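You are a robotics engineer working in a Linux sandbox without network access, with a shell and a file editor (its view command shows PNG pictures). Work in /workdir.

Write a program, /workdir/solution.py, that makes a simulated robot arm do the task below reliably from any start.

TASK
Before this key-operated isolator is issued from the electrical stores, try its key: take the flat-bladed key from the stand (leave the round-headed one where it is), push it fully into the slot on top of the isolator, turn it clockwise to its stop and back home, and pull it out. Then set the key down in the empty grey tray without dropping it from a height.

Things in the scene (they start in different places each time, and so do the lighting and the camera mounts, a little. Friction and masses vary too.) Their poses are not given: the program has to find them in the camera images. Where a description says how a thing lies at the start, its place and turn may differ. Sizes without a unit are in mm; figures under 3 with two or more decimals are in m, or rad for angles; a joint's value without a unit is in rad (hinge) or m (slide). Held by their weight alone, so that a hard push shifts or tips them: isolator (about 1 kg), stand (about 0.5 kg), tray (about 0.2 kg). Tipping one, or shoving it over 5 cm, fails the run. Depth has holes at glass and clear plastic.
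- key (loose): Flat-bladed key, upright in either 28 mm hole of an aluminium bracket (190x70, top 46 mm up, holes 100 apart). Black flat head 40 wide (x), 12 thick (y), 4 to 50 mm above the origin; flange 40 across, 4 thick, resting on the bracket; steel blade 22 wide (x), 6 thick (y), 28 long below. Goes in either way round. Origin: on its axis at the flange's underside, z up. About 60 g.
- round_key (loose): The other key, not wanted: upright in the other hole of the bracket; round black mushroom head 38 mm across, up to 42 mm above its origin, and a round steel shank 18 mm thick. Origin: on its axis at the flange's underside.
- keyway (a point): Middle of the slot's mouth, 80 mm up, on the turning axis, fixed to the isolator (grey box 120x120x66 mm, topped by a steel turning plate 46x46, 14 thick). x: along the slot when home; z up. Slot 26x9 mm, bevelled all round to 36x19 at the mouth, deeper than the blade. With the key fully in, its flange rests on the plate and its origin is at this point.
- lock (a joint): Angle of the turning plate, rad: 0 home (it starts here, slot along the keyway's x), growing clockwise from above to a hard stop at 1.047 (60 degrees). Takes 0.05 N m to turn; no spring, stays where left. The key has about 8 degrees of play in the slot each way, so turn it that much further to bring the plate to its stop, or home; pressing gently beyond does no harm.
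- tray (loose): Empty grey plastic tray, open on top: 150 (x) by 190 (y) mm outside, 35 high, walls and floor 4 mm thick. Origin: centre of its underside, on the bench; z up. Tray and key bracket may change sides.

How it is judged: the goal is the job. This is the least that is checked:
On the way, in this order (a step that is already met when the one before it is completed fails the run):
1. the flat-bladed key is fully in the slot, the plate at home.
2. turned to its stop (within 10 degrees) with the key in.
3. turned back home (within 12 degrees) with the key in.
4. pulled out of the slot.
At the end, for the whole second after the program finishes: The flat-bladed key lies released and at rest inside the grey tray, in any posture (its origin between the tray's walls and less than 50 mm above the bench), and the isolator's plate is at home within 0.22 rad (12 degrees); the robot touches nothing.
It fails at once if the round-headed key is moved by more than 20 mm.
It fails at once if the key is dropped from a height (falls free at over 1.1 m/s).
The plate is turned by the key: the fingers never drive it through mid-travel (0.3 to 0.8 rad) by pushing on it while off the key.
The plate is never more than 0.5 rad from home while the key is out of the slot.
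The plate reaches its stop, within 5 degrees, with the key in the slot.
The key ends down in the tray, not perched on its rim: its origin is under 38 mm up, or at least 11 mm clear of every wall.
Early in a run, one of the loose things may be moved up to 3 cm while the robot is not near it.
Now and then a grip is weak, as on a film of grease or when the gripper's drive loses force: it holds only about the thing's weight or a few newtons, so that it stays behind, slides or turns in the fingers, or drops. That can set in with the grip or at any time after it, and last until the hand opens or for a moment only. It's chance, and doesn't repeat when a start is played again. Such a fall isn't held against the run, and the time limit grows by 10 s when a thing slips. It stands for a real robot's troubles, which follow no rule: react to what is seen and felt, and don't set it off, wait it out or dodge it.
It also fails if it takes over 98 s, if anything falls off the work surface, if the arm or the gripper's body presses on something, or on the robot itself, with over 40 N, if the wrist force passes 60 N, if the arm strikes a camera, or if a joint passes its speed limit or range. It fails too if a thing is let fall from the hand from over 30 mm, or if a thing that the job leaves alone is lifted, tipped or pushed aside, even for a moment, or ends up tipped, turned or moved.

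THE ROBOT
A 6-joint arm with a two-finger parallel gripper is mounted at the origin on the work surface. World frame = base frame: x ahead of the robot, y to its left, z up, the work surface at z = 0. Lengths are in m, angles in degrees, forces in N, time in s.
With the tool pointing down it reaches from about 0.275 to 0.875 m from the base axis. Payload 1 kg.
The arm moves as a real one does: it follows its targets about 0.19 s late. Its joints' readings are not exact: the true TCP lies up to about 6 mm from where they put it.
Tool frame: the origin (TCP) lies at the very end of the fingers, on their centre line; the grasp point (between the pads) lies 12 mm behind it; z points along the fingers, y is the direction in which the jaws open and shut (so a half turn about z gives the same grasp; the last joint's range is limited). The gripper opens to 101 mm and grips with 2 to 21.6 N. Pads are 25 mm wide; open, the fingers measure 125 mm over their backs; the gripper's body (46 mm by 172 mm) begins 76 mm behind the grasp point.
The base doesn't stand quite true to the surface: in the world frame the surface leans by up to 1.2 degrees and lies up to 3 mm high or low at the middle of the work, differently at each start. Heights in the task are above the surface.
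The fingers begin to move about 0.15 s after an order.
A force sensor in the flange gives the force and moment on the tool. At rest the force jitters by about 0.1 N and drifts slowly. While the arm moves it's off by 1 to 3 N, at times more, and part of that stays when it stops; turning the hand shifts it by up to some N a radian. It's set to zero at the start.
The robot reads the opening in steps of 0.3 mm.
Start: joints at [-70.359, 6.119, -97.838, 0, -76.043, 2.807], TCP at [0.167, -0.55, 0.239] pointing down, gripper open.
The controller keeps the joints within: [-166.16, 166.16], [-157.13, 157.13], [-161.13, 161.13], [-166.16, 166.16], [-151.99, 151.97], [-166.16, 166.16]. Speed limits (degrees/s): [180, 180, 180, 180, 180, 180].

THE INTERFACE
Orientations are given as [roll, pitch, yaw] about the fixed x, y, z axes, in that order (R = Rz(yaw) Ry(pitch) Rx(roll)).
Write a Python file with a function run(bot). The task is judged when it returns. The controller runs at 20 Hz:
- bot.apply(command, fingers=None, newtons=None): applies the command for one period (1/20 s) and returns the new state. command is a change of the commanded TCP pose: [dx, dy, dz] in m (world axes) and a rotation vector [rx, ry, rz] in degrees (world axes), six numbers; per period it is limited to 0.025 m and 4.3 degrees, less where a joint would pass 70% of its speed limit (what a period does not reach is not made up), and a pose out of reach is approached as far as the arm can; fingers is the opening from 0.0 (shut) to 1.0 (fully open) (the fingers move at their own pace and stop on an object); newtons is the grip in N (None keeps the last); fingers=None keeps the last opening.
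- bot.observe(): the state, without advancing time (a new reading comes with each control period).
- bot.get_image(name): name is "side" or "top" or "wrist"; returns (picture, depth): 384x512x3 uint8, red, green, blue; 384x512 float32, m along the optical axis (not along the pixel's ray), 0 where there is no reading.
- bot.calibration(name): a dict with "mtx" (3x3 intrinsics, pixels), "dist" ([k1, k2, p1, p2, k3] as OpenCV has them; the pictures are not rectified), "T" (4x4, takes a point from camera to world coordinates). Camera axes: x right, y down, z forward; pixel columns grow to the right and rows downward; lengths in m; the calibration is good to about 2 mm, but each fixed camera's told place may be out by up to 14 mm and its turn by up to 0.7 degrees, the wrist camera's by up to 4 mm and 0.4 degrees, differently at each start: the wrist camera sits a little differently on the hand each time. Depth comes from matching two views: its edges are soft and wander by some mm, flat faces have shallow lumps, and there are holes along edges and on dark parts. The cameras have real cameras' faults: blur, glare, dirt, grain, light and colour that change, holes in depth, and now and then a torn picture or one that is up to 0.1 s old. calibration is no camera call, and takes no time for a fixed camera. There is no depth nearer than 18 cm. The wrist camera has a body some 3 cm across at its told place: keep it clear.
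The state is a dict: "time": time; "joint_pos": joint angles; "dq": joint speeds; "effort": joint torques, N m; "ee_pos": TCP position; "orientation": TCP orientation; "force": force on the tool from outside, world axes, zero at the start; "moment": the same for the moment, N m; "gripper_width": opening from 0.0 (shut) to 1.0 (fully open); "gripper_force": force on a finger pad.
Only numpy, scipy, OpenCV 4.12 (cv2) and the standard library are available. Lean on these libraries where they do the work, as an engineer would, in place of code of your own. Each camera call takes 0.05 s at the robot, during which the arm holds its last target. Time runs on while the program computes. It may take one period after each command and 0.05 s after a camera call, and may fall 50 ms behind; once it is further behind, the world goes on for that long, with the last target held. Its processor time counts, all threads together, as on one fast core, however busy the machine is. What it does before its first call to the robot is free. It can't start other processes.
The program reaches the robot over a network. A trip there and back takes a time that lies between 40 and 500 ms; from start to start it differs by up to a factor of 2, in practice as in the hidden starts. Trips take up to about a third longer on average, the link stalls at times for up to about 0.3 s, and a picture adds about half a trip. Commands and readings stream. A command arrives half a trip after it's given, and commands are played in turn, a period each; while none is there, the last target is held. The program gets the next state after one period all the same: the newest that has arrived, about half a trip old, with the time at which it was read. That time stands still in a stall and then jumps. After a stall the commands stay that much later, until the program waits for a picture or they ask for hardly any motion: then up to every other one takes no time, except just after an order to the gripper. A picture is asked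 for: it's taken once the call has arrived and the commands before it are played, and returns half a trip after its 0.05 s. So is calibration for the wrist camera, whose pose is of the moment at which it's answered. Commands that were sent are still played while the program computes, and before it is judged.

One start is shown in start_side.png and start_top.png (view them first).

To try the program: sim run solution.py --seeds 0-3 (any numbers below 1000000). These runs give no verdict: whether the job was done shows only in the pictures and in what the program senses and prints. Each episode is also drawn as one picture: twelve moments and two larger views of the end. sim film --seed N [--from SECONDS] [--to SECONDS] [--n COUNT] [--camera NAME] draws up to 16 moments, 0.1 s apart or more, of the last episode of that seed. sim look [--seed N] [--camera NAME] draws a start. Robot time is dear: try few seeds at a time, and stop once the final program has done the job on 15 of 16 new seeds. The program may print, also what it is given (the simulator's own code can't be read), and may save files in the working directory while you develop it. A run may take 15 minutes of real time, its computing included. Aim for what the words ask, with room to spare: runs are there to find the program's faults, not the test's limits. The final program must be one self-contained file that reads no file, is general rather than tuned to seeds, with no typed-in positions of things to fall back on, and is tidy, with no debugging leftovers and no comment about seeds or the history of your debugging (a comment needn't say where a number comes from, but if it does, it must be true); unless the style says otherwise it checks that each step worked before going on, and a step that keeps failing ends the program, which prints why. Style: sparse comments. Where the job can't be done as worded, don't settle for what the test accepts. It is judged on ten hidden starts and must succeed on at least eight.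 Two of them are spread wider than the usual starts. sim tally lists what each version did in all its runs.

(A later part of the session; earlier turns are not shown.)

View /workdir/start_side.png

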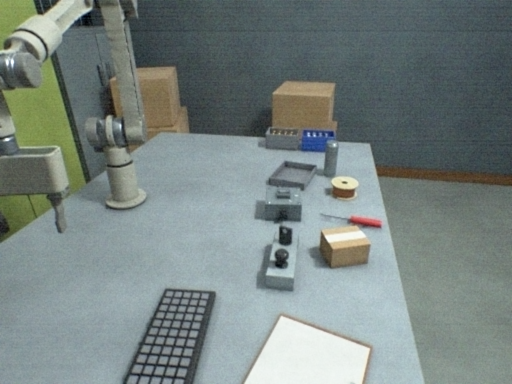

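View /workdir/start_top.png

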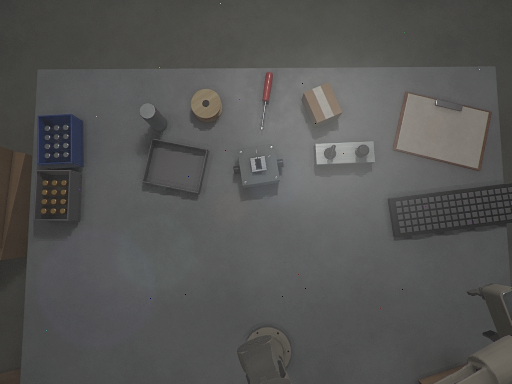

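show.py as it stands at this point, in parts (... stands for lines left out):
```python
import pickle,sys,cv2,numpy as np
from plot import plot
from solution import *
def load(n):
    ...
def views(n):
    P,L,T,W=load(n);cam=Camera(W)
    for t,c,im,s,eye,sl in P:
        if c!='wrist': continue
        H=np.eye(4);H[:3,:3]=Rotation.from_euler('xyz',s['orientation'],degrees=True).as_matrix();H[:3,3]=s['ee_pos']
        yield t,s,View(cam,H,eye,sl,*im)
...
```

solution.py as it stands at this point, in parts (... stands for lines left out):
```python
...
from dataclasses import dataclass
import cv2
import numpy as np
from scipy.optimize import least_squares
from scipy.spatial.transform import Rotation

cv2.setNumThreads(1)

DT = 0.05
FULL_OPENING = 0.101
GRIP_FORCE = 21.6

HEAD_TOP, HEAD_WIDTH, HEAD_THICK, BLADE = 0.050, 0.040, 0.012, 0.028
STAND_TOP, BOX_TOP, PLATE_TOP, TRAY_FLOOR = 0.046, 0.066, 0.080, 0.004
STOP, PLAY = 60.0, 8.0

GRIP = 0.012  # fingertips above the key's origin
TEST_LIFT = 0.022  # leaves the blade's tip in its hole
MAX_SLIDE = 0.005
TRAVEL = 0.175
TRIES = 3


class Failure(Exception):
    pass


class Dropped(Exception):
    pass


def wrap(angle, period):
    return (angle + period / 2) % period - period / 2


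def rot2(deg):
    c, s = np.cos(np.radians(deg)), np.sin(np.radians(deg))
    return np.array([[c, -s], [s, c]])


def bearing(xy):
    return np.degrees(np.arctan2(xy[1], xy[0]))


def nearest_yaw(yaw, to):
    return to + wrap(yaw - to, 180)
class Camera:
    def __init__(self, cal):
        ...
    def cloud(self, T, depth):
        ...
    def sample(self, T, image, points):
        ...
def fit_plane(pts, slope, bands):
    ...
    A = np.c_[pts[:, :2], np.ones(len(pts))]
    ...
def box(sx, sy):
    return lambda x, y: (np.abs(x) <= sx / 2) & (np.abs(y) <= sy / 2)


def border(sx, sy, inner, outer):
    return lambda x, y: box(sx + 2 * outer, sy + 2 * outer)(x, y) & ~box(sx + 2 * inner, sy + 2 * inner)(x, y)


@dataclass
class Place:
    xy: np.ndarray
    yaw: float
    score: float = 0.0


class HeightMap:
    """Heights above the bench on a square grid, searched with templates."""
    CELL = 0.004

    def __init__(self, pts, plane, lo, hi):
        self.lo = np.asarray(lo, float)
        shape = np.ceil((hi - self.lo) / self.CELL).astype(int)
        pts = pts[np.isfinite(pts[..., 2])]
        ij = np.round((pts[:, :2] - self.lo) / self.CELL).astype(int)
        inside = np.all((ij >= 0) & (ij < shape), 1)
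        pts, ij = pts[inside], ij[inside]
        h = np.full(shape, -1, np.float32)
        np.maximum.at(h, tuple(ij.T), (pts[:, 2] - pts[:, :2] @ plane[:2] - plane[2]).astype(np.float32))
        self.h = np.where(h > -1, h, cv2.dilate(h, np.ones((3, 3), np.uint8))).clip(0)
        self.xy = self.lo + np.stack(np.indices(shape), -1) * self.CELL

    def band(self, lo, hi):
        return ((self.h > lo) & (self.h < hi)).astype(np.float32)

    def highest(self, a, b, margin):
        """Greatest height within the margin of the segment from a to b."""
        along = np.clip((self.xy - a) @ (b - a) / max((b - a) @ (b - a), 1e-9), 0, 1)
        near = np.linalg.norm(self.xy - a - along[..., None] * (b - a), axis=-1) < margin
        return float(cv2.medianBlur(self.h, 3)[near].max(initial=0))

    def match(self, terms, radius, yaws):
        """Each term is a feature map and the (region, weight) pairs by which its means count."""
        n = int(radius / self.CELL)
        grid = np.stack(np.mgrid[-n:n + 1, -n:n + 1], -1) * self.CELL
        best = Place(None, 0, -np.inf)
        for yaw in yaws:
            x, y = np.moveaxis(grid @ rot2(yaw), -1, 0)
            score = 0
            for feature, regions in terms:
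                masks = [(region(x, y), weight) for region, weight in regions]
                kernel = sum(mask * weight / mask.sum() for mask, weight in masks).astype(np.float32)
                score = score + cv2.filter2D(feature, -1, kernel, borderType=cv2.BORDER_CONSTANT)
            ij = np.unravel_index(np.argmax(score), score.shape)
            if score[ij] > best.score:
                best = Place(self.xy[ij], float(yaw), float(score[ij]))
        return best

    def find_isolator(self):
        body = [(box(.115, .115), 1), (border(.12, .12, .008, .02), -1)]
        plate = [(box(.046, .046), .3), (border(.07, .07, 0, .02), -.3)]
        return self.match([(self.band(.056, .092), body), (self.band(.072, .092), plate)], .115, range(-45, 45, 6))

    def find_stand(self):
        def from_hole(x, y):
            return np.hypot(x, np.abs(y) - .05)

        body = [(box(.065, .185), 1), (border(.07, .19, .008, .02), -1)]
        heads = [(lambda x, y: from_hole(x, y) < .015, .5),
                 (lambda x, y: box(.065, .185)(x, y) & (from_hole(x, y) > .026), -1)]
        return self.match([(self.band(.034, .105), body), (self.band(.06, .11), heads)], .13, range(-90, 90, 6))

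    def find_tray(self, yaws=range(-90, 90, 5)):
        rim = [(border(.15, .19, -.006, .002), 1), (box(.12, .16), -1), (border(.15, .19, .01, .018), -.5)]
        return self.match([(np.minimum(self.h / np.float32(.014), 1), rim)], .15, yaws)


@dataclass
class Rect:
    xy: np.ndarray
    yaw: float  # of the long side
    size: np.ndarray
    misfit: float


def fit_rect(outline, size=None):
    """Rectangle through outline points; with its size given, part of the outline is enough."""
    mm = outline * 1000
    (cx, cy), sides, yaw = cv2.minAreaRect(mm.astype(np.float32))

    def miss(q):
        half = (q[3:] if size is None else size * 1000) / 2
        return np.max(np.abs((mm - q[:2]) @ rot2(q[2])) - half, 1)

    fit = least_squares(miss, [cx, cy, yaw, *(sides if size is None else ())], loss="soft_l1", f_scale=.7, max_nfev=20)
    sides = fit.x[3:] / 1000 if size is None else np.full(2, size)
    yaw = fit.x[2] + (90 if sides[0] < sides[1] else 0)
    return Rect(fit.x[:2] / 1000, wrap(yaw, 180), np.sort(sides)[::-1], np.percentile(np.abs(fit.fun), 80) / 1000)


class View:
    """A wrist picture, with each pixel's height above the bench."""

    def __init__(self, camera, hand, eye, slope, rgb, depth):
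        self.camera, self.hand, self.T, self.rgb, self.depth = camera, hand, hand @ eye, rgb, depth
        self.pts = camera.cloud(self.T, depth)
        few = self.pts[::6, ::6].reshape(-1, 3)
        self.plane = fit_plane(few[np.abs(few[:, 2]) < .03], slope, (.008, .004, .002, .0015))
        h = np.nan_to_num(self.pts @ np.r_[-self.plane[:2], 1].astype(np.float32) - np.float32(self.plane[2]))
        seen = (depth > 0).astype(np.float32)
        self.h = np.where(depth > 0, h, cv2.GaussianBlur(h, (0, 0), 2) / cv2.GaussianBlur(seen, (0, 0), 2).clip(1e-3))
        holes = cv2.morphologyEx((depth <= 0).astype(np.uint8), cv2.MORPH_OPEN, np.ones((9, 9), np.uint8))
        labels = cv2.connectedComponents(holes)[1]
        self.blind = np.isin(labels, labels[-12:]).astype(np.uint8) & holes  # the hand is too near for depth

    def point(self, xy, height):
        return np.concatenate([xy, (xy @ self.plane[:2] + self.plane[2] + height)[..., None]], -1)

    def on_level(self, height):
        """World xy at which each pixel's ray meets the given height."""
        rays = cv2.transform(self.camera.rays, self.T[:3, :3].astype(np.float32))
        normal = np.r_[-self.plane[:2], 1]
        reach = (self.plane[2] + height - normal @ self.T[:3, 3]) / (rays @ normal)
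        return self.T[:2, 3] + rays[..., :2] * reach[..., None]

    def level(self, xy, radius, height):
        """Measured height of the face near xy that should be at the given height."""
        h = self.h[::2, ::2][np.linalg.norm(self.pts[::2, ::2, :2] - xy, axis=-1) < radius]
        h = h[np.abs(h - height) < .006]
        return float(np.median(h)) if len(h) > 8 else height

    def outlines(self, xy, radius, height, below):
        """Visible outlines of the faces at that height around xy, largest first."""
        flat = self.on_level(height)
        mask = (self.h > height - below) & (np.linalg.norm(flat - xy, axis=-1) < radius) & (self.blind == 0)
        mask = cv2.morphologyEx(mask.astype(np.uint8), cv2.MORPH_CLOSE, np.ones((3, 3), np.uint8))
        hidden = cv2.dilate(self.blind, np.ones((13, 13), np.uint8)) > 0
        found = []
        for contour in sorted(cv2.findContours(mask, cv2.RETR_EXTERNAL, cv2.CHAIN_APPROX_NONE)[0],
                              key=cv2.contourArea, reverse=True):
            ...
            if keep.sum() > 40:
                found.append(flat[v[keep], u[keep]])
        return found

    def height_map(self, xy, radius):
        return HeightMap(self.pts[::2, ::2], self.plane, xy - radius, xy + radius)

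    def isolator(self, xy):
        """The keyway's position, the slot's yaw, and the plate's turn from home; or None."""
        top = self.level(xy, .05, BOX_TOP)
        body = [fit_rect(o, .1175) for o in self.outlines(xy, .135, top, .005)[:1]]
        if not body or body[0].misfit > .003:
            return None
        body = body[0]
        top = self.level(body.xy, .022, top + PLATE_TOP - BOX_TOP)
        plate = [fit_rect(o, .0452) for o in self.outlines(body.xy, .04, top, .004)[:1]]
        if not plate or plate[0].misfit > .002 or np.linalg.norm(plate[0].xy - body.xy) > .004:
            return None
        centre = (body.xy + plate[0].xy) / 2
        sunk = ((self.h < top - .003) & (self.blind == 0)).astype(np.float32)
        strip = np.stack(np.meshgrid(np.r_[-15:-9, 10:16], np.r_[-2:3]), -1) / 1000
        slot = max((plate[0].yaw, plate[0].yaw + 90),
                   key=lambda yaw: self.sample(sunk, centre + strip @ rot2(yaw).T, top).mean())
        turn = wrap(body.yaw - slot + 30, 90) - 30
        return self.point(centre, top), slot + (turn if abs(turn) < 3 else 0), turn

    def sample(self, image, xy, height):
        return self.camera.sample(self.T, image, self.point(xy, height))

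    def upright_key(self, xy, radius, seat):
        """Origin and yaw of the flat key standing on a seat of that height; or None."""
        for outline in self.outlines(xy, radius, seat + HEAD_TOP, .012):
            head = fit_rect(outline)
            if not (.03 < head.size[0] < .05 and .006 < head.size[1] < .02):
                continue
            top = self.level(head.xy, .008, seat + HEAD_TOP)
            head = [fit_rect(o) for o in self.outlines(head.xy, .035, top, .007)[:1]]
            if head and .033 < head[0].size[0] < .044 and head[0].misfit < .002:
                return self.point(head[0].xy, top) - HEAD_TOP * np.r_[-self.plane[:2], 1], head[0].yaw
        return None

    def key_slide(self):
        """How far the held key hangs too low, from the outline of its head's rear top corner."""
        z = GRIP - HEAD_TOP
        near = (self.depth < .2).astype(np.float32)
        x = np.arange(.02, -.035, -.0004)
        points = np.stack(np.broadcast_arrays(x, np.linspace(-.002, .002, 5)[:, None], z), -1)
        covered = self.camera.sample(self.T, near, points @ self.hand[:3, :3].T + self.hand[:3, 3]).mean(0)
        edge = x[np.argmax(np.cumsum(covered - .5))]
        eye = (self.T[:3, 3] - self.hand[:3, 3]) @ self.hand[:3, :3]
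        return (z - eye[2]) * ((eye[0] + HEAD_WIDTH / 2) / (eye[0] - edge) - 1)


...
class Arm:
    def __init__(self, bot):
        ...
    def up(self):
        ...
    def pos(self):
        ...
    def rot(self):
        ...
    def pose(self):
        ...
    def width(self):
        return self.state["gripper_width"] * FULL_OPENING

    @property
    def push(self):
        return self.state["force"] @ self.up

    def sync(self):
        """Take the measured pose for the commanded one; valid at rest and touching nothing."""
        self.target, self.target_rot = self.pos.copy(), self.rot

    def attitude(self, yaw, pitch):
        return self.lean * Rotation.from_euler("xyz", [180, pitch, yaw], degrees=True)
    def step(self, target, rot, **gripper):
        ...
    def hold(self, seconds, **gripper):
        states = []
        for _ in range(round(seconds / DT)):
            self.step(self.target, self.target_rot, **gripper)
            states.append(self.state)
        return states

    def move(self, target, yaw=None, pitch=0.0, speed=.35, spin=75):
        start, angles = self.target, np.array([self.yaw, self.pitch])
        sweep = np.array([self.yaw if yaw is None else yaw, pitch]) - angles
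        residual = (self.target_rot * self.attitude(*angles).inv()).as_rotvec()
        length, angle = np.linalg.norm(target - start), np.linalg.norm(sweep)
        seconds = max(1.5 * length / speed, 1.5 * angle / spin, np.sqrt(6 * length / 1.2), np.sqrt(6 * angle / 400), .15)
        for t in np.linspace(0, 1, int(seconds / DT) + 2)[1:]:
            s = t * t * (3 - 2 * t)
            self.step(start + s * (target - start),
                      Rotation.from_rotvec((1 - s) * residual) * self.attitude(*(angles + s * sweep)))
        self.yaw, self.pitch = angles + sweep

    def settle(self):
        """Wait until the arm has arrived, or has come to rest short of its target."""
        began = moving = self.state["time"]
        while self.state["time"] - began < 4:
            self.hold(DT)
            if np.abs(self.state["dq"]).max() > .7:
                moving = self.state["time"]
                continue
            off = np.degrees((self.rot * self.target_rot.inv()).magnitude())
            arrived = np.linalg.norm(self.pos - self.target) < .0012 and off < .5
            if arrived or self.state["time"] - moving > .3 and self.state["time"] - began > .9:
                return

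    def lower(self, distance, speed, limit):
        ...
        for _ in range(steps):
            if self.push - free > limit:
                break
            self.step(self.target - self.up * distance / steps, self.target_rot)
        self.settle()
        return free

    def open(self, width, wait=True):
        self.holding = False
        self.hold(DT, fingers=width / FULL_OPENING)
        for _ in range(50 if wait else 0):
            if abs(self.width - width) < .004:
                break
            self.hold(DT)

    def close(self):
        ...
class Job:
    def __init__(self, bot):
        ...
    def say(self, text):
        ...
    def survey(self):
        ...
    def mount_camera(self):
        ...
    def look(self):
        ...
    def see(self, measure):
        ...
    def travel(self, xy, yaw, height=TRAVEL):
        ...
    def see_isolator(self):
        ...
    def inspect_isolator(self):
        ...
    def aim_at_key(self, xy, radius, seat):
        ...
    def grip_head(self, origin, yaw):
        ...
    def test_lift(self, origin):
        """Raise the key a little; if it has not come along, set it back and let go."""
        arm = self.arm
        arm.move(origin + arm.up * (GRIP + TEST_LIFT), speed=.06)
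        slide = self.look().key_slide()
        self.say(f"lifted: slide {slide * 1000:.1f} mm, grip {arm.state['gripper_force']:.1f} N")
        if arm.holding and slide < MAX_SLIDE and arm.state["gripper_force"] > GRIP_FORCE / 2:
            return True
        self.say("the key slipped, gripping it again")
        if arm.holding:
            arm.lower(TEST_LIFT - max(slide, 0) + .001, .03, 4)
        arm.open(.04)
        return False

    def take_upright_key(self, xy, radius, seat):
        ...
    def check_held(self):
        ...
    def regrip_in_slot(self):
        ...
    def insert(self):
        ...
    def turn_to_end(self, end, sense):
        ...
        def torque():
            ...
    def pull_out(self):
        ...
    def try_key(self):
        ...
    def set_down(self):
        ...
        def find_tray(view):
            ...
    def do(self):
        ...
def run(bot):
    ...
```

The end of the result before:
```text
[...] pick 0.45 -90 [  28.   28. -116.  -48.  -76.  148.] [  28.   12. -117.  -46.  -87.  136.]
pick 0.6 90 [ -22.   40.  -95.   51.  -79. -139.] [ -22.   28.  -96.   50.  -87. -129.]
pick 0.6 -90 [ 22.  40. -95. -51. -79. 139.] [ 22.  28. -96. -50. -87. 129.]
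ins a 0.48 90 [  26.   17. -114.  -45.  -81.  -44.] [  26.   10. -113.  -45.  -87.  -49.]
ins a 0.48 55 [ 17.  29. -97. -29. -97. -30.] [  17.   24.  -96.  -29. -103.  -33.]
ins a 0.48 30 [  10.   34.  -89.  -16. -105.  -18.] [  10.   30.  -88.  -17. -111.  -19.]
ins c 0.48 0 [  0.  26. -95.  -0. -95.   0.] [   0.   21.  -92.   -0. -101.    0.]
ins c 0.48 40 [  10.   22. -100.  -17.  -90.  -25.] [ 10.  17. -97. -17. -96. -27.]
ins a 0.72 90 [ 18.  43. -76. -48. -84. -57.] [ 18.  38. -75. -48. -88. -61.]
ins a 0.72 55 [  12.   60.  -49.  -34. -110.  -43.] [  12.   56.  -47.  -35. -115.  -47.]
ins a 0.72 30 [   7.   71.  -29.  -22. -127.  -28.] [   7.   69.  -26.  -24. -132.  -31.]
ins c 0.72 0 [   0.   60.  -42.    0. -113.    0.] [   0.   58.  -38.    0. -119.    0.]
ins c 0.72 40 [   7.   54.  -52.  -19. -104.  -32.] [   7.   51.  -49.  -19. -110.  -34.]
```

```bash
cd /workdir; cat > edit.py <<'E'
s=open('solution.py').read()
def between(a,b,new):
    global s
    i=s.index(a);j=s.index(b,i) if b else len(s);s=s[:i]+new+s[j:]
def rep(a,b):
    global s
    assert s.count(a)==1,a
    s=s.replace(a,b)
rep('''HEAD_TOP, HEAD_WIDTH, HEAD_THICK, BLADE = 0.050, 0.040, 0.012, 0.028
''','''HEAD_TOP, HEAD_MIDDLE, HEAD_WIDTH, HEAD_THICK, BLADE = 0.050, 0.027, 0.040, 0.012, 0.028
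''')
rep('''TRAVEL = 0.175
''','''TRAVEL = 0.175
LOOK = 0.075  # fingertips above the thing looked at
''')
rep('''class Dropped(Exception):
    pass
''','''class KeyLost(Exception):
    pass
''')
rep('''def bearing(xy):''','''def heading(deg):
    return rot2(deg)[:, 0]


def bearing(xy):''')
rep('''    def match(self''','''    def clearance(self, xy):
        """Distance from each point to the nearest thing that stands on the bench."""
        free = (cv2.medianBlur(self.h, 3) < .012).astype(np.uint8)
        ij = np.clip(np.round((xy - self.lo) / self.CELL).astype(int), 0, np.array(free.shape) - 1)
        return cv2.distanceTransform(free, cv2.DIST_L2, 5)[ij[..., 0], ij[..., 1]] * self.CELL

    def match(self''')
rep('''class View:''','''@dataclass
class LyingKey:
    origin: np.ndarray
    axes: np.ndarray
    support: float  # height of what it lies on

    @property
    def head(self):
        return self.origin + HEAD_MIDDLE * self.axes[:, 2]

    @property
    def yaw(self):
        return bearing(-self.axes[:, 2])

    @property
    def rise(self):
        """Elevation of the blade."""
        return np.degrees(np.arcsin(-self.axes[2, 2]))

    @property
    def on_edge(self):
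        return abs(self.axes[2, 0]) > abs(self.axes[2, 1])

    @property
    def span(self):
        return HEAD_THICK if self.on_edge else HEAD_WIDTH


def key_distance(p):
    """Signed distance to the key's surface, for points in the key's frame."""
    x, y, z = p.T
    parts = ([np.abs(x) - HEAD_WIDTH / 2, np.abs(y) - HEAD_THICK / 2, np.abs(z - HEAD_MIDDLE) - .023],
             [np.abs(x) - .011, np.abs(y) - .003, np.abs(z + BLADE / 2) - BLADE / 2],
             [np.hypot(x, y) - .02, np.abs(z - .002) - .002])
    return np.min([np.linalg.norm(np.maximum(q, 0), axis=0) + np.minimum(np.max(q, 0), 0) for q in parts], 0)


def fit_key(pts, centre, yaw):
    """Misfit, origin and axes of the key's shape in the points, tried from each way in which it can lie."""
    fits = []
    for turn in (0, 180):
        for rise, roll in ((16, 90), (-31, 90), (0, 0)):
            guess = Rotation.from_euler("ZYZ", [yaw + turn, -90 - rise, roll], degrees=True)

            def pose(q):
                axes = (Rotation.from_rotvec(q[3:] / 30) * guess).as_matrix()
                return centre - .011 * guess.apply([0, 0, 1]) + q[:3] / 1000, axes

            def miss(q):
                origin, axes = pose(q)
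                return np.r_[key_distance((pts - origin) @ axes) * 1000, q / 20]

            fit = least_squares(miss, np.zeros(6), loss="soft_l1", max_nfev=12)
            fits.append((np.abs(fit.fun[:-6]).mean() / 1000, *pose(fit.x)))
    return min(fits, key=lambda fit: fit[0])


class View:''')
between('    def isolator(self, xy):','        sunk =','''    def isolator_body(self, xy):
        """The keyway's position and the box's yaw (to within a quarter turn); or None."""
        top = self.level(xy, .05, BOX_TOP)
        for outline in self.outlines(xy, .135, top, .005)[:1]:
            body = fit_rect(outline, .1175)
            if body.misfit < .003:
                return self.point(body.xy, top + PLATE_TOP - BOX_TOP), body.yaw
        return None

    def isolator(self, xy):
        """The keyway's position, the slot's yaw when home, and the plate's turn from home; or None."""
        body = self.isolator_body(xy)
        if body is None:
            return None
        xy, body_yaw = body[0][:2], body[1]
        top = self.level(xy, .022, PLATE_TOP)
        plate = [fit_rect(o, .0452) for o in self.outlines(xy, .04, top, .004)[:1]]
        if not plate or plate[0].misfit > .002 or np.linalg.norm(plate[0].xy - xy) > .004:
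            return None
        centre = (xy + plate[0].xy) / 2
''')
between("        turn = wrap(body.yaw - slot","    def sample(self, image, xy",'''        turn = wrap(body_yaw - slot + 15, 90) - 15
        return self.point(centre, top), slot + turn, turn

''')
rep('''    def key_slide(self):''','''    def lying_key(self):
        """The key lying on the bench, in the tray, or on the stand or the isolator; or None."""
        depth = np.where(self.depth > 0, self.depth, np.nan)
        steep = np.hypot(*np.gradient(depth)) > .002
        found = []
        for support in (0, STAND_TOP, BOX_TOP):
            tall = cv2.dilate(((self.h > support + .044) | (self.blind > 0)).astype(np.uint8), np.ones((7, 7), np.uint8))
            raised = ((self.h > support + .009) & (tall == 0) & ~steep).astype(np.uint8)
            solid = cv2.morphologyEx(raised, cv2.MORPH_OPEN, np.ones((5, 5), np.uint8))
            joined = cv2.morphologyEx(solid, cv2.MORPH_CLOSE, np.ones((15, 15), np.uint8))
            count, labels, stats, _ = cv2.connectedComponentsWithStats(joined)
            for label in range(1, count):
                if not 150 < stats[label, cv2.CC_STAT_AREA] < 8000:
                    continue
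                pts = self.pts[(labels == label) & (solid > 0) & (self.depth > 0)].astype(float)
                if len(pts) < 100:
                    continue
                (cx, cy), sides, yaw = cv2.minAreaRect((pts[:, :2] * 1000).astype(np.float32))
                if not (55 < max(sides) < 88 and min(sides) < 50):
                    continue
                centre = self.point(np.array([cx, cy]) / 1000, support + .02)
                misfit, origin, axes = fit_key(pts[::len(pts) // 250 + 1], centre, yaw + 90 * (sides[1] > sides[0]))
                if misfit < .0012 and abs(axes[2, 2]) < .75:
                    found.append((misfit, LyingKey(origin, axes, self.point(origin[:2], support)[2])))
        return min(found, key=lambda entry: entry[0])[1] if found else None

    def key_slide(self):''')
rep('self.camera, self.hand, self.T, self.rgb, self.depth = camera, hand, hand @ eye, rgb, depth','self.camera, self.hand, self.T, self.depth = camera, hand, hand @ eye, depth')
rep('def __init__(self, camera, hand, eye, slope, rgb, depth):','def __init__(self, camera, hand, eye, slope, depth):')
rep('''"""A wrist picture, with''','''"""A wrist depth picture, with''')
between('    def move(self, target','        start, angles','''    def move(self, target, yaw=None, pitch=None, speed=.35, spin=75, unless=lambda: False):
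''')
rep('''sweep = np.array([self.yaw if yaw is None else yaw, pitch]) - angles''','''sweep = np.array([self.yaw if yaw is None else yaw, self.pitch if pitch is None else pitch]) - angles''')
between('            self.step(start + s * (target','    def settle','''            self.yaw, self.pitch = angles + s * sweep
            self.step(start + s * (target - start),
                      Rotation.from_rotvec((1 - s) * residual) * self.attitude(self.yaw, self.pitch))
            if unless():
                return

''')
between('    def open(self','','''    def touch_down(self, gap, extra):
        """Close the expected gap, and up to the extra distance, until contact; then take the load off."""
        free = self.lower(gap + .0015, .014, 2)
        for _ in range(round(extra / .003)):
            if self.push - free > 1.2:
                break
            self.lower(.003, .014, 2)
        touched = self.push - free > 1.2
        if touched:
            self.move(self.target + self.up * ((self.pos - self.target) @ self.up - .0003))
        return touched

    def open(self, width, wait=True):
        self.holding = False
        self.hold(DT, fingers=width / FULL_OPENING)
        for _ in range(50 if wait else 0):
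            if abs(self.width - width) < .004:
                break
            self.hold(DT)

    def close_on(self, span):
        """Shut the fingers; true if they stop on something of that width."""
        start, widths = self.width, {}
        for _ in range(50):
            self.hold(DT, fingers=0.0, newtons=GRIP_FORCE)
            widths[self.state["time"]] = self.width
            if self.width < start - .002 and len(widths) > 4 and np.ptp(list(widths.values())[-4:]) < .0005:
                break
        self.holding = self.width > HEAD_THICK / 3
        return abs(self.width - span) < .003


# ---------------------------------------------------------------- the job

class Job:
    def __init__(self, bot):
        self.bot, self.arm = bot, Arm(bot)
        self.slope = np.zeros(2)
        self.camera = self.eye = self.map = None
        self.isolator = self.stand = self.tray = self.keyway = self.slot_yaw = None
        self.tried = False

    def say(self, text):
        print(f"{self.arm.state['time']:5.1f} s: {text}")

    def look(self):
        self.arm.settle()
        depth = self.bot.get_image("wrist")[1]
        self.arm.hold(DT)
        return View(self.camera, self.arm.pose, self.eye, self.slope, depth)

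    def see(self, measure, tries=TRIES):
        """The measurement from the first picture that yields one, with that picture."""
        for _ in range(tries):
            view = self.look()
            found = measure(view)
            if found is not None:
                break
        return found, view

    def travel(self, xy, yaw=None, height=TRAVEL, pitch=0.0):
        arm = self.arm
        clear = max(TRAVEL, self.map.highest(arm.target[:2], xy, .06) + .06)
        if arm.target[2] < clear - .02:
            arm.move(np.r_[arm.target[:2], clear])
        arm.move(np.r_[xy, max(clear, height)], yaw, pitch)
        if height < clear - .02:
            arm.move(np.r_[xy, height])

    def check_held(self):
        if not self.arm.holding:
            raise KeyLost("the key has dropped")

    # Finding things

    def survey(self):
        cal = self.bot.calibration("top")
        camera = Camera(cal)
        for _ in range(TRIES):
            depths = np.array([self.bot.get_image("top")[1] for _ in range(2)])
            pts = camera.cloud(cal["T"], depths.sum(0) / (depths > 0).sum(0).clip(1).astype(np.float32))
            few = pts[::4, ::4].reshape(-1, 3)
            few = few[(few[:, 0] > .15) & (few[:, 0] < .75) & (np.abs(few[:, 1]) < .5)]
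            self.map = HeightMap(pts, fit_plane(few, self.slope, (.03, .015, .008, .005)), (.1, -.6), (.88, .6))
            self.isolator, self.stand, self.tray = self.map.find_isolator(), self.map.find_stand(), self.map.find_tray()
            if self.isolator.score > .8 and self.stand.score > 1 and self.tray.score > .25:
                return
        raise Failure("the top camera does not show the isolator, the stand and the tray")

    def see_isolator(self):
        found, view = self.see(lambda v: v.isolator(self.isolator.xy))
        if found is None:
            self.check_held_if_carrying()
            raise Failure("the wrist camera does not show the isolator's plate")
        self.keyway, yaw, turn = found
        self.isolator.xy = self.keyway[:2]
        self.slot_yaw = nearest_yaw(yaw, bearing(self.keyway) + 15)
        return turn, view

    def inspect_isolator(self):
        """Two looks at different hand yaws give the keyway and the camera's true offset on the hand."""
        arm, looks = self.arm, []
        yaws = (self.isolator.yaw - 75, self.isolator.yaw)
        arm.move(np.r_[self.isolator.xy, TRAVEL], yaws[0], speed=.45)
        arm.settle()
        arm.sync()
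        cal = self.bot.calibration("wrist")
        arm.hold(DT)
        self.camera, self.eye = Camera(cal), np.linalg.inv(arm.pose) @ cal["T"]
        for i in range(TRIES + 1):
            if i:
                arm.move(np.r_[self.isolator.xy, TRAVEL], yaws[i % 2])
            view = self.see_isolator()[1]
            looks.append((self.keyway[:2].copy(), view.hand[:2, :2], view.plane[:2]))
            if not i:
                continue
            (xy1, axes1, slope1), (xy2, axes2, slope2) = looks[-2:]
            offset = np.linalg.solve(axes1 - axes2, xy1 - xy2)
            if np.linalg.norm(offset) < .0065:
                self.eye[:2, 3] -= offset
                self.keyway[:2] -= axes2 @ offset
                self.slope = (slope1 + slope2) / 2
                arm.lean = Rotation.from_rotvec([self.slope[1], -self.slope[0], 0])
                return
        raise Failure("the looks at the isolator disagree")

    def see_tray(self):
        def find(view):
            tray = view.height_map(self.tray.xy, .18).find_tray(self.tray.yaw + np.arange(-24, 25, 4))
            return tray if tray.score > .22 else None

        self.travel(self.tray.xy, nearest_yaw(self.tray.yaw, bearing(self.tray.xy)))
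        tray, view = self.see(find)
        if tray is None:
            raise Failure("the wrist camera does not show the tray")
        self.tray = tray
        return view

    def in_tray(self, origin):
        local = (origin[:2] - self.tray.xy) @ rot2(self.tray.yaw)
        return box(.142, .182)(*local) and origin[2] - self.tray_floor[2] < .034

    # The upright key

    def aim_at_key(self, xy, radius, seat):
        """Origin and yaw of the upright key, measured from straight above it."""
        arm = self.arm
        for _ in range(TRIES):
            key = self.see(lambda v: v.upright_key(xy, radius, seat))[0]
            if key is None:
                arm.lost_at = xy
                raise KeyLost("the key is not where it should stand")
            origin, yaw = key[0], nearest_yaw(key[1], bearing(key[0]))
            if np.linalg.norm(origin[:2] - arm.pos[:2]) < .008 and abs(wrap(yaw - arm.yaw, 180)) < 10:
                break
            arm.move(origin + arm.up * (HEAD_TOP + LOOK), yaw)
            xy, radius = origin[:2], .06
        return origin, nearest_yaw(yaw, arm.yaw)

    def grip_head(self, origin, yaw):
        arm = self.arm
        arm.open(.04, wait=False)
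        arm.move(origin + arm.up * (HEAD_TOP + .01), yaw)
        arm.lower(HEAD_TOP + .01 - GRIP, .05, 8)
        return (arm.pos - origin) @ arm.up < GRIP + .005 and arm.close_on(HEAD_THICK)

    def test_lift(self, origin):
        """Raise the key a little; if it has not come along firmly, set it back and let go."""
        arm = self.arm
        arm.move(origin + arm.up * (GRIP + TEST_LIFT), speed=.06)
        slide = self.see(lambda v: v.key_slide())[0]
        if arm.holding and slide < MAX_SLIDE and arm.firm:
            return True
        self.say(f"weak grip ({arm.state['gripper_force']:.1f} N, slid {slide * 1000:.0f} mm), gripping again")
        if arm.holding:
            arm.lower(max(TEST_LIFT - max(slide, 0), 0) + .002, .025, 4)
        arm.open(.04)
        return False

    def take_upright_key(self, xy, radius, seat):
        arm = self.arm
        for _ in range(TRIES + 1):
            origin, yaw = self.aim_at_key(xy, radius, seat)
            if self.grip_head(origin, yaw) and self.test_lift(origin):
                return
            arm.open(.04)
            arm.move(origin + arm.up * (HEAD_TOP + LOOK))
            xy, radius = origin[:2], .06
        raise Failure("the key cannot be gripped firmly")

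    # The lock

    def regrip_in_slot(self):
        arm = self.arm
        self.say("gripping the key again in the slot")
        arm.open(.045)
        arm.move(self.keyway + arm.up * GRIP, speed=.05)
        arm.settle()
        if not arm.close_on(HEAD_THICK):
            arm.lost_at = self.keyway
            raise KeyLost("the key's head is not between the fingers")

    def press_home(self, gap, seated):
        """Push the key down until its flange is felt on the plate, and end up gripping it well."""
        arm = self.arm
        for _ in range(TRIES):
            free = arm.lower(gap + .003, .016, 9)
            for _ in range(4):
                if arm.push - free > 2:
                    break
                arm.lower(.003, .016, 6)
            self.check_held()
            height, force = (arm.pos - self.keyway) @ arm.up, arm.push - free
            self.say(f"key pressed in with {force:.1f} N, fingertips {height * 1000:.1f} mm above the plate")
            if height > seated + .012:
                return False
            if abs(height - GRIP) < .004 and force > 2 and arm.firm:
                return True
            self.regrip_in_slot()
            gap, seated = 0, GRIP
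        return False

    def insert(self):
        arm = self.arm
        for _ in range(TRIES):
            self.travel(self.keyway[:2], self.slot_yaw)
            self.check_held()
            seated = GRIP + max(self.see_isolator()[1].key_slide(), 0)
            self.check_held()
            arm.move(self.keyway + arm.up * (seated + BLADE + .006), self.slot_yaw, speed=.12)
            arm.settle()
            self.check_held()
            if self.press_home(BLADE + .006, seated):
                return
        raise Failure("the key does not go fully into the slot")

    def turn_to_end(self, end, sense):
        """Turn the key until the plate is felt to meet the end of its travel at this slot yaw."""
        arm = self.arm

        def pried():
            return abs(arm.width - HEAD_THICK) > .003

        def torque():
            arm.settle()
            return -sense * np.mean([s["moment"][2] for s in arm.hold(.2)])

        for _ in range(TRIES):
            arm.move(arm.target, end + sense * (PLAY - 4), spin=55, unless=pried)
            running = None if pried() else torque()
            for beyond in (2.5, 4.5, 7):
                if pried():
                    break
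                arm.move(arm.target, end + sense * (PLAY + beyond), spin=20)
                rise = torque() - running
                if rise > .03 and not pried():
                    self.say(f"end of travel felt ({rise:.2f} N m) at {PLAY + beyond} degrees past it")
                    return
            arm.move(arm.target, arm.yaw + wrap(arm.state["orientation"][2] - arm.yaw, 360) - sense * 2 * PLAY)
            self.regrip_in_slot()
            if not self.press_home(0, GRIP):
                break
        raise Failure("the plate does not reach the end of its travel")

    def try_key(self):
        """With the key pressed home: to the stop, back, and out."""
        arm = self.arm
        for attempt in range(TRIES):
            if attempt:
                self.insert()
            self.turn_to_end(self.slot_yaw - STOP, -1)
            self.turn_to_end(self.slot_yaw, 1)
            arm.move(arm.target, self.slot_yaw)
            self.tried = True
            if not self.test_lift(self.keyway):
                arm.move(self.keyway + arm.up * (HEAD_TOP + LOOK))
                self.take_upright_key(self.keyway[:2], .06, PLATE_TOP)
            arm.move(np.r_[self.keyway[:2], TRAVEL], speed=.2)
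            turn = self.see_isolator()[0]
            self.say(f"key pulled out, plate {turn:.1f} degrees from home")
            self.tried = turn < 7
            self.check_held()
            if self.tried:
                return
        raise Failure("the plate does not stay at home")

    # The tray

    def set_down(self, hang=None):
        """Lower the key, which hangs this far below the fingertips (if upright, as seen), onto the tray's floor."""
        arm = self.arm
        view = self.see_tray()
        self.check_held()
        if hang is None:
            hang = GRIP + BLADE + view.key_slide()
        self.tray_floor = view.point(self.tray.xy, TRAY_FLOOR)
        arm.move(self.tray_floor + arm.up * (hang + .009), nearest_yaw(self.tray.yaw, arm.yaw), speed=.2)
        arm.settle()
        if not arm.touch_down(.009, .018) and arm.holding:
            self.say("the key gives way in the fingers on the tray's floor")
        arm.hold(.2)
        arm.open(arm.width + .03)
        arm.move(np.r_[self.tray.xy, TRAVEL], speed=.2)
        self.check_in_tray()

    def check_in_tray(self):
        def origin(view):
            key = view.upright_key(self.tray.xy, .1, TRAY_FLOOR + BLADE)
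            if key is not None:
                return key[0]
            key = view.lying_key()
            return None if key is None else key.origin

        before = None
        self.arm.open(FULL_OPENING, wait=False)
        for _ in range(2 * TRIES):
            now = self.see(origin)[0]
            if now is None or not self.in_tray(now):
                break
            if before is not None and np.linalg.norm(now - before) < .003:
                return
            before = now
            self.arm.hold(.5)
        self.arm.lost_at = self.tray.xy
        raise KeyLost("the key is not seen at rest in the tray")

    # A dropped key

    def aim_at_lying_key(self, key):
        self.travel(key.head[:2], nearest_yaw(key.yaw, bearing(key.head)), key.support + .13)
        found = self.see(View.lying_key)[0]
        return key if found is None else found

    def pick_up_lying_key(self, key):
        """Grip the head from straight above, with the fingertips just clear of what it lies on."""
        arm = self.arm
        arm.open(key.span + .018, wait=False)
        low = max(key.support + .002, key.head[2] - .016)
        arm.move(np.r_[key.head[:2], low + .05], nearest_yaw(key.yaw, arm.yaw))
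        arm.lower(.05, .03, 4)
        if arm.pos[2] > key.head[2] + .002:
            raise Failure("something is in the way of the fingers at the dropped key")
        arm.move(arm.target + arm.up * max((arm.pos - arm.target) @ arm.up, 0))
        if not arm.close_on(key.span):
            arm.lost_at = key.head
            raise KeyLost("the fingers missed the dropped key")
        return arm.pos[2] - key.support

    def clear_spot(self, side):
        """Place and yaw on the bench, near the isolator, with room for the hand leaning over the key's head."""
        radii, bearings = (a.ravel() for a in np.meshgrid(np.arange(.35, .6, .02), np.arange(-60, 61, 4)))
        spots = np.array([r * heading(b) for r, b in zip(radii, bearings)])
        yaws = bearings + side * 65
        behind = np.array([heading(yaw) for yaw in yaws])
        room = np.min([self.map.clearance(spots - back * behind) + spare
                       for back, spare in ((0, .04), (.08, 0), (.16, 0))], 0)
        best = np.argmax(np.minimum(room, .13) - .02 * np.linalg.norm(spots - self.keyway[:2], axis=1))
        return spots[best], yaws[best]

    def stand_key_in_slot(self, key):
        """Lay the key on clear bench, grip it with the hand leaning one way, and lean the other way over the slot."""
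        arm = self.arm
        side = -1 if self.slot_yaw > bearing(self.keyway) else 1
        spot, yaw = self.clear_spot(side)
        hang = self.pick_up_lying_key(key)
        ends = [bearing(spot) + wrap(arm.yaw + yaw - key.yaw - bearing(spot), 360)]
        self.travel(spot, ends[0])
        self.check_held()
        bench = self.keyway[2] - PLATE_TOP + (spot - self.keyway[:2]) @ self.slope
        arm.move(np.r_[spot, bench + hang + .01], speed=.25)
        arm.settle()
        arm.touch_down(.01, .012)
        arm.open(key.span + .02)
        arm.move(np.r_[spot, bench + .13], yaw)
        arm.open(.09, wait=False)
        key = self.see(View.lying_key)[0]
        arm.lost_at = spot
        if key is None or abs(wrap(key.yaw - yaw, 360)) > 25:
            raise KeyLost("the key does not lie as it was laid")

        yaw, swing = yaw + wrap(key.yaw - yaw, 360), 90 + key.rise
        lean = min(55, .6 * swing)
        fingers = arm.attitude(yaw, -lean).apply([0, 0, 1])
        grip = key.head + .008 * fingers
        grip[2] = max(grip[2], key.support + .004 + .0125 * np.sin(np.radians(lean)))
        arm.open(key.span + .025, wait=False)
        arm.move(grip + arm.up * .05, yaw, -lean)
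        arm.move(grip + arm.up * .01, speed=.1)
        arm.lower(.01, .02, 3)
        if not arm.close_on(key.span):
            raise KeyLost("the fingers missed the dropped key")
        origin = arm.rot.inv().apply(key.origin - arm.pos) * [1, 0, 1]

        yaw = nearest_yaw(self.slot_yaw + (0 if key.on_edge else 90), bearing(self.keyway) + side * 10)
        seated = self.keyway - arm.attitude(yaw, swing - lean).apply(origin)
        self.travel(seated[:2], yaw, seated[2] + .075, swing - lean)
        for shift in (0, .005, -.005, .01, -.01):
            arm.move(seated + np.r_[shift * heading(yaw), BLADE + .008], speed=.1)
            arm.settle()
            self.check_held()
            arm.lower(BLADE + .006, .018, 5)
            self.check_held()
            self.say(f"tilted insert {shift} {(arm.pos - seated).round(4)}")
            if (arm.pos - seated) @ arm.up < BLADE / 2:
                arm.open(key.span + .025)
                arm.move(arm.target + arm.up * .06)
                return
            arm.move(arm.target + arm.up * (BLADE + .008 - (arm.target - seated) @ arm.up), speed=.1)
        raise Failure("the picked-up key does not find the slot")

    def grip_key_in_slot(self):
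        self.travel(self.keyway[:2], self.slot_yaw)
        body = self.see(lambda v: v.isolator_body(self.keyway[:2]))[0]
        if body is None:
            raise Failure("the wrist camera does not show the isolator")
        self.keyway, self.isolator.xy = body[0], body[0][:2]
        self.slot_yaw += wrap(body[1] - self.slot_yaw, 90)
        if not (self.grip_head(self.keyway, self.slot_yaw) and self.press_home(0, GRIP)):
            self.arm.lost_at = self.keyway
            raise KeyLost("the key does not stand in the slot")

    def search(self):
        """The key after a drop: a LyingKey, or the origin and seat height of the upright key."""
        arm = self.arm
        arm.open(FULL_OPENING, wait=False)
        centre = arm.lost_at[:2].copy()
        for offset in ((0, 0), (.14, 0), (0, .2), (-.14, 0), (0, -.2)):
            xy = centre + rot2(bearing(centre)) @ offset
            xy *= np.clip(np.linalg.norm(xy), .32, .78) / np.linalg.norm(xy)
            self.travel(xy, bearing(xy), .22)
            view = self.look()
            for seat in (STAND_TOP, PLATE_TOP, TRAY_FLOOR + BLADE):
                key = view.upright_key(xy, .25, seat)
                if key is not None:
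                    return key[0], seat
            key = view.lying_key()
            if key is not None:
                return key
        raise Failure("the dropped key cannot be found")

    def recover(self):
        """Finish the job from wherever the key has ended up."""
        key = self.search()
        origin = key.origin if isinstance(key, LyingKey) else key[0]
        self.say(f"found {key}")
        if self.tried and np.linalg.norm(origin[:2] - self.tray.xy) < .15:
            self.tray_floor = self.see_tray().point(self.tray.xy, TRAY_FLOOR)
            if self.in_tray(origin):
                return self.check_in_tray()
        if isinstance(key, LyingKey):
            key = self.aim_at_lying_key(key)
            self.say(f"found {key}")
            if self.tried:
                return self.set_down(self.pick_up_lying_key(key))
            self.stand_key_in_slot(key)
            self.grip_key_in_slot()
        elif key[1] == PLATE_TOP and not self.tried:
            self.grip_key_in_slot()
        else:
            self.travel(origin[:2], None, origin[2] + HEAD_TOP + LOOK)
            self.take_upright_key(origin[:2], .06, key[1])
            if not self.tried:
                self.insert()
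        if not self.tried:
            self.try_key()
        self.set_down()

    def from_stand(self):
        self.travel(self.stand.xy, nearest_yaw(self.stand.yaw, bearing(self.stand.xy)), .19)
        self.take_upright_key(self.stand.xy, .14, STAND_TOP)
        self.insert()
        self.try_key()
        self.set_down()

    def do(self):
        self.survey()
        self.inspect_isolator()
        for attempt in (self.from_stand, *TRIES * [self.recover]):
            try:
                attempt()
                self.say("the key is tried and rests in the tray")
                return
            except KeyLost as why:
                self.say(why)
        raise Failure("the key keeps getting lost")


def run(bot):
    job = Job(bot)
    try:
        job.do()
    except Failure as why:
        job.say(f"giving up: {why}")
''')
rep('''    def sync(self):''','''    @property
    def firm(self):
        return self.state["gripper_force"] > .9 * GRIP_FORCE

    def sync(self):''')
rep('''            self.check_held_if_carrying()
''','''            if self.arm.lost_at is not None:
                self.check_held()
''')
rep('''self.keyway = self.slot_yaw = None''','''self.tray_floor = self.keyway = self.slot_yaw = None''')
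rep('''        ends = [bearing(spot) + wrap(arm.yaw + yaw - key.yaw - bearing(spot), 360)]
        self.travel(spot, ends[0])
''','''        self.travel(spot, yaw + nearest_yaw(key.yaw, arm.yaw) - key.yaw - 360 * round((yaw + arm.yaw - key.yaw - bearing(spot)) / 360))
''')
rep('''        self.travel(spot, yaw + nearest_yaw(key.yaw, arm.yaw) - key.yaw - 360 * round((yaw + arm.yaw - key.yaw - bearing(spot)) / 360))
''','''        self.travel(spot, bearing(spot) + wrap(arm.yaw + yaw - key.yaw - bearing(spot), 360))
''')
rep("slide = self.see(lambda v: v.key_slide())[0]","slide = self.look().key_slide()")
open('solution.py','w').write(s)
E
cp solution.py s_v1.py; python3 edit.py; sed -i 's/View(cam,H,eye,sl,\*im)/View(cam,H,eye,sl,im[1])/' show.py
python3 - <<'E'
from show import *
import time,solution
np.set_printoptions(precision=3,suppress=True)
f=solution.fit_key
def g(*a):
    r=f(*a);print('   fit',r[0],r[1]);return r
solution.fit_key=g
for n in (13291,15254,99526,27985,78550,73363):
    for t,s,v in list(views(n))[-2:]:
        t0=time.time();k=v.lying_key();print(n,k and (k.origin,k.yaw,k.rise,k.on_edge,k.origin[2]-k.support),[v.upright_key(s['ee_pos'][:2],.25,h) for h in(.046,.08,.032)],time.time()-t0)
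E
```

```text
13291 None [None, None, None] 0.04049992561340332
13291 None [None, None, None] 0.04483747482299805
   fit 0.0006722206573699079 [ 0.563 -0.165  0.02 ]
15254 (array([ 0.563, -0.165,  0.02 ]), np.float64(23.374412204361416), np.float64(16.8993115841262), np.False_, np.float64(0.020774514268995806)) [None, None, None] 0.08729124069213867
   fit 0.0005558385048040759 [ 0.563 -0.165  0.02 ]
15254 (array([ 0.563, -0.165,  0.02 ]), np.float64(25.739786517677057), np.float64(16.425185677517188), np.False_, np.float64(0.020459657995106663)) [None, None, None] 0.08156561851501465
   fit 0.0006582084288577849 [0.633 0.315 0.02 ]
99526 (array([0.633, 0.315, 0.02 ]), np.float64(19.285371143393554), np.float64(17.312879140996788), np.False_, np.float64(0.020387056595280968)) [None, None, None] 0.08905673027038574
   fit 0.0006547259459319671 [0.63  0.313 0.019]
99526 (array([0.63 , 0.313, 0.019]), np.float64(29.810521312404056), np.float64(17.60969152989055), np.False_, np.float64(0.019437461424589915)) [None, None, None] 0.09587597846984863
   fit 0.0007874169434832717 [0.641 0.103 0.021]
   fit 0.0008842137082985728 [ 0.457 -0.072  0.019]
27985 (array([0.641, 0.103, 0.021]), np.float64(64.35678962058633), np.float64(11.952448771463043), np.True_, np.float64(0.020052830287849596)) [(array([0.427, 0.229, 0.049]), np.float64(-11.14542635543495)), None, (array([0.424, 0.229, 0.034]), np.float64(-10.587762575616352))] 0.1547236442565918
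27985 None [(array([0.427, 0.23 , 0.048]), np.float64(-12.212947400393432)), None, (array([0.424, 0.229, 0.037]), np.float64(-10.826196632595895))] 0.05736064910888672
78550 None [(array([ 0.5  , -0.272,  0.051]), np.float64(-12.364904121941208)), None, (array([ 0.498, -0.27 ,  0.037]), np.float64(-12.605912285154204))] 0.05448007583618164
78550 None [(array([ 0.499, -0.272,  0.051]), np.float64(-9.528851813177994)), None, (array([ 0.497, -0.27 ,  0.037]), np.float64(-10.528801879452828))] 0.04972720146179199
73363 None [(array([0.47 , 0.237, 0.053]), np.float64(-0.029973748473949513)), None, (array([0.467, 0.238, 0.041]), np.float64(0.19308510336338713))] 0.05634284019470215
73363 None [(array([0.47 , 0.237, 0.053]), np.float64(-0.9919733846469398)), None, None] 0.055082082748413086
```

```bash
cd /workdir; python3 - <<'E'
s=open('solution.py').read()
def rep(a,b):
    global s
    assert s.count(a)==1,a
    s=s.replace(a,b)
rep('''            top = self.level(head.xy, .008, seat + HEAD_TOP)
''','''            ridge = self.h[np.linalg.norm(self.pts[..., :2] - head.xy, axis=-1) < .01]
            if len(ridge) < 10 or abs(np.percentile(ridge, 85) - seat - HEAD_TOP) > .006:
                continue
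            top = self.level(head.xy, .008, seat + HEAD_TOP)
''')
open('solution.py','w').write(s)
E
python3 - <<'E'
from show import *
import time,solution,glob
np.set_printoptions(precision=3,suppress=True)
tiles=[]
for f in glob.glob('d/r_*'):
    n=f[4:-4];P=[p for p in load(n)[0] if p[1]=='wrist']
    for p,(t,s,v) in zip(P,views(n)):
        k=v.lying_key()
        if k:
            uv=cv2.projectPoints(((k.origin+np.array([[.05],[-.028]])*k.axes[:,2]-v.T[:3,3])@v.T[:3,:3]),np.zeros(3),np.zeros(3),v.camera.mtx,v.camera.dist)[0].reshape(2,2).astype(int)
            im=p[2][0][...,::-1].copy();cv2.arrowedLine(im,tuple(uv[0]),tuple(uv[1]),(0,0,255),1);tiles.append(cv2.resize(im,None,fx=.75,fy=.75));print(n,t,k.on_edge,k.rise,k.origin[2]-k.support)
while len(tiles)%4: tiles.append(tiles[0]*0)
cv2.imwrite('m.png',np.vstack([np.hstack(tiles[i:i+4]) for i in range(0,len(tiles),4)]))
E
```

View /workdir/m.png

```text
4594 aim_at_key False -0.6248672276663366 0.016046705248341626
4594 test_lift True 0.4556643804424162 0.028484973809134895
67909 see_isolator True -0.3004860533864254 0.02276766551974895
13291 see_isolator True -3.8382861925723577 0.023287088667252744
13291 aim_at_key False 5.455378959537865 0.01607151179923598
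15254  False 16.75476314185615 0.020504032491925336
15254  False 16.8993115841262 0.020774514268995806
15254  False 16.425185677517188 0.020459657995106663
16128 see_isolator True 5.493236704260222 0.022704985980680745
16128 aim_at_key False 3.0780056708931065 0.015938396399861547
16128 test_lift True 0.03610458027363044 0.021762419652287462
94159 see_isolator False 11.87573123404211 0.016173362138036673
94159 test_lift True 0.21562773809790062 0.030030974844514613
94159 test_lift True -2.2138321653294035 0.027688235922829457
99526  False 17.15722236283818 0.01995869951273079
99526  False 17.312879140996788 0.020387056595280968
99526  False 17.60969152989055 0.019437461424589915
78550 see_isolator True -23.345043219248122 0.019659488525737734
27985  True 2.243462604969636 0.019970259140857354
27985  True 11.952448771463043 0.020052830287849596
4994 see_isolator True -3.507301019058202 0.019933403765377763
4994 see_isolator True -12.018940110319729 0.024471737192301356
4994 see_isolator True -5.58964342429834 0.024638648977263748
4994 see_isolator True -0.38600107071361806 0.021448777196415664
4994 set_down True -3.0447938657251634 0.020660667920179586
```

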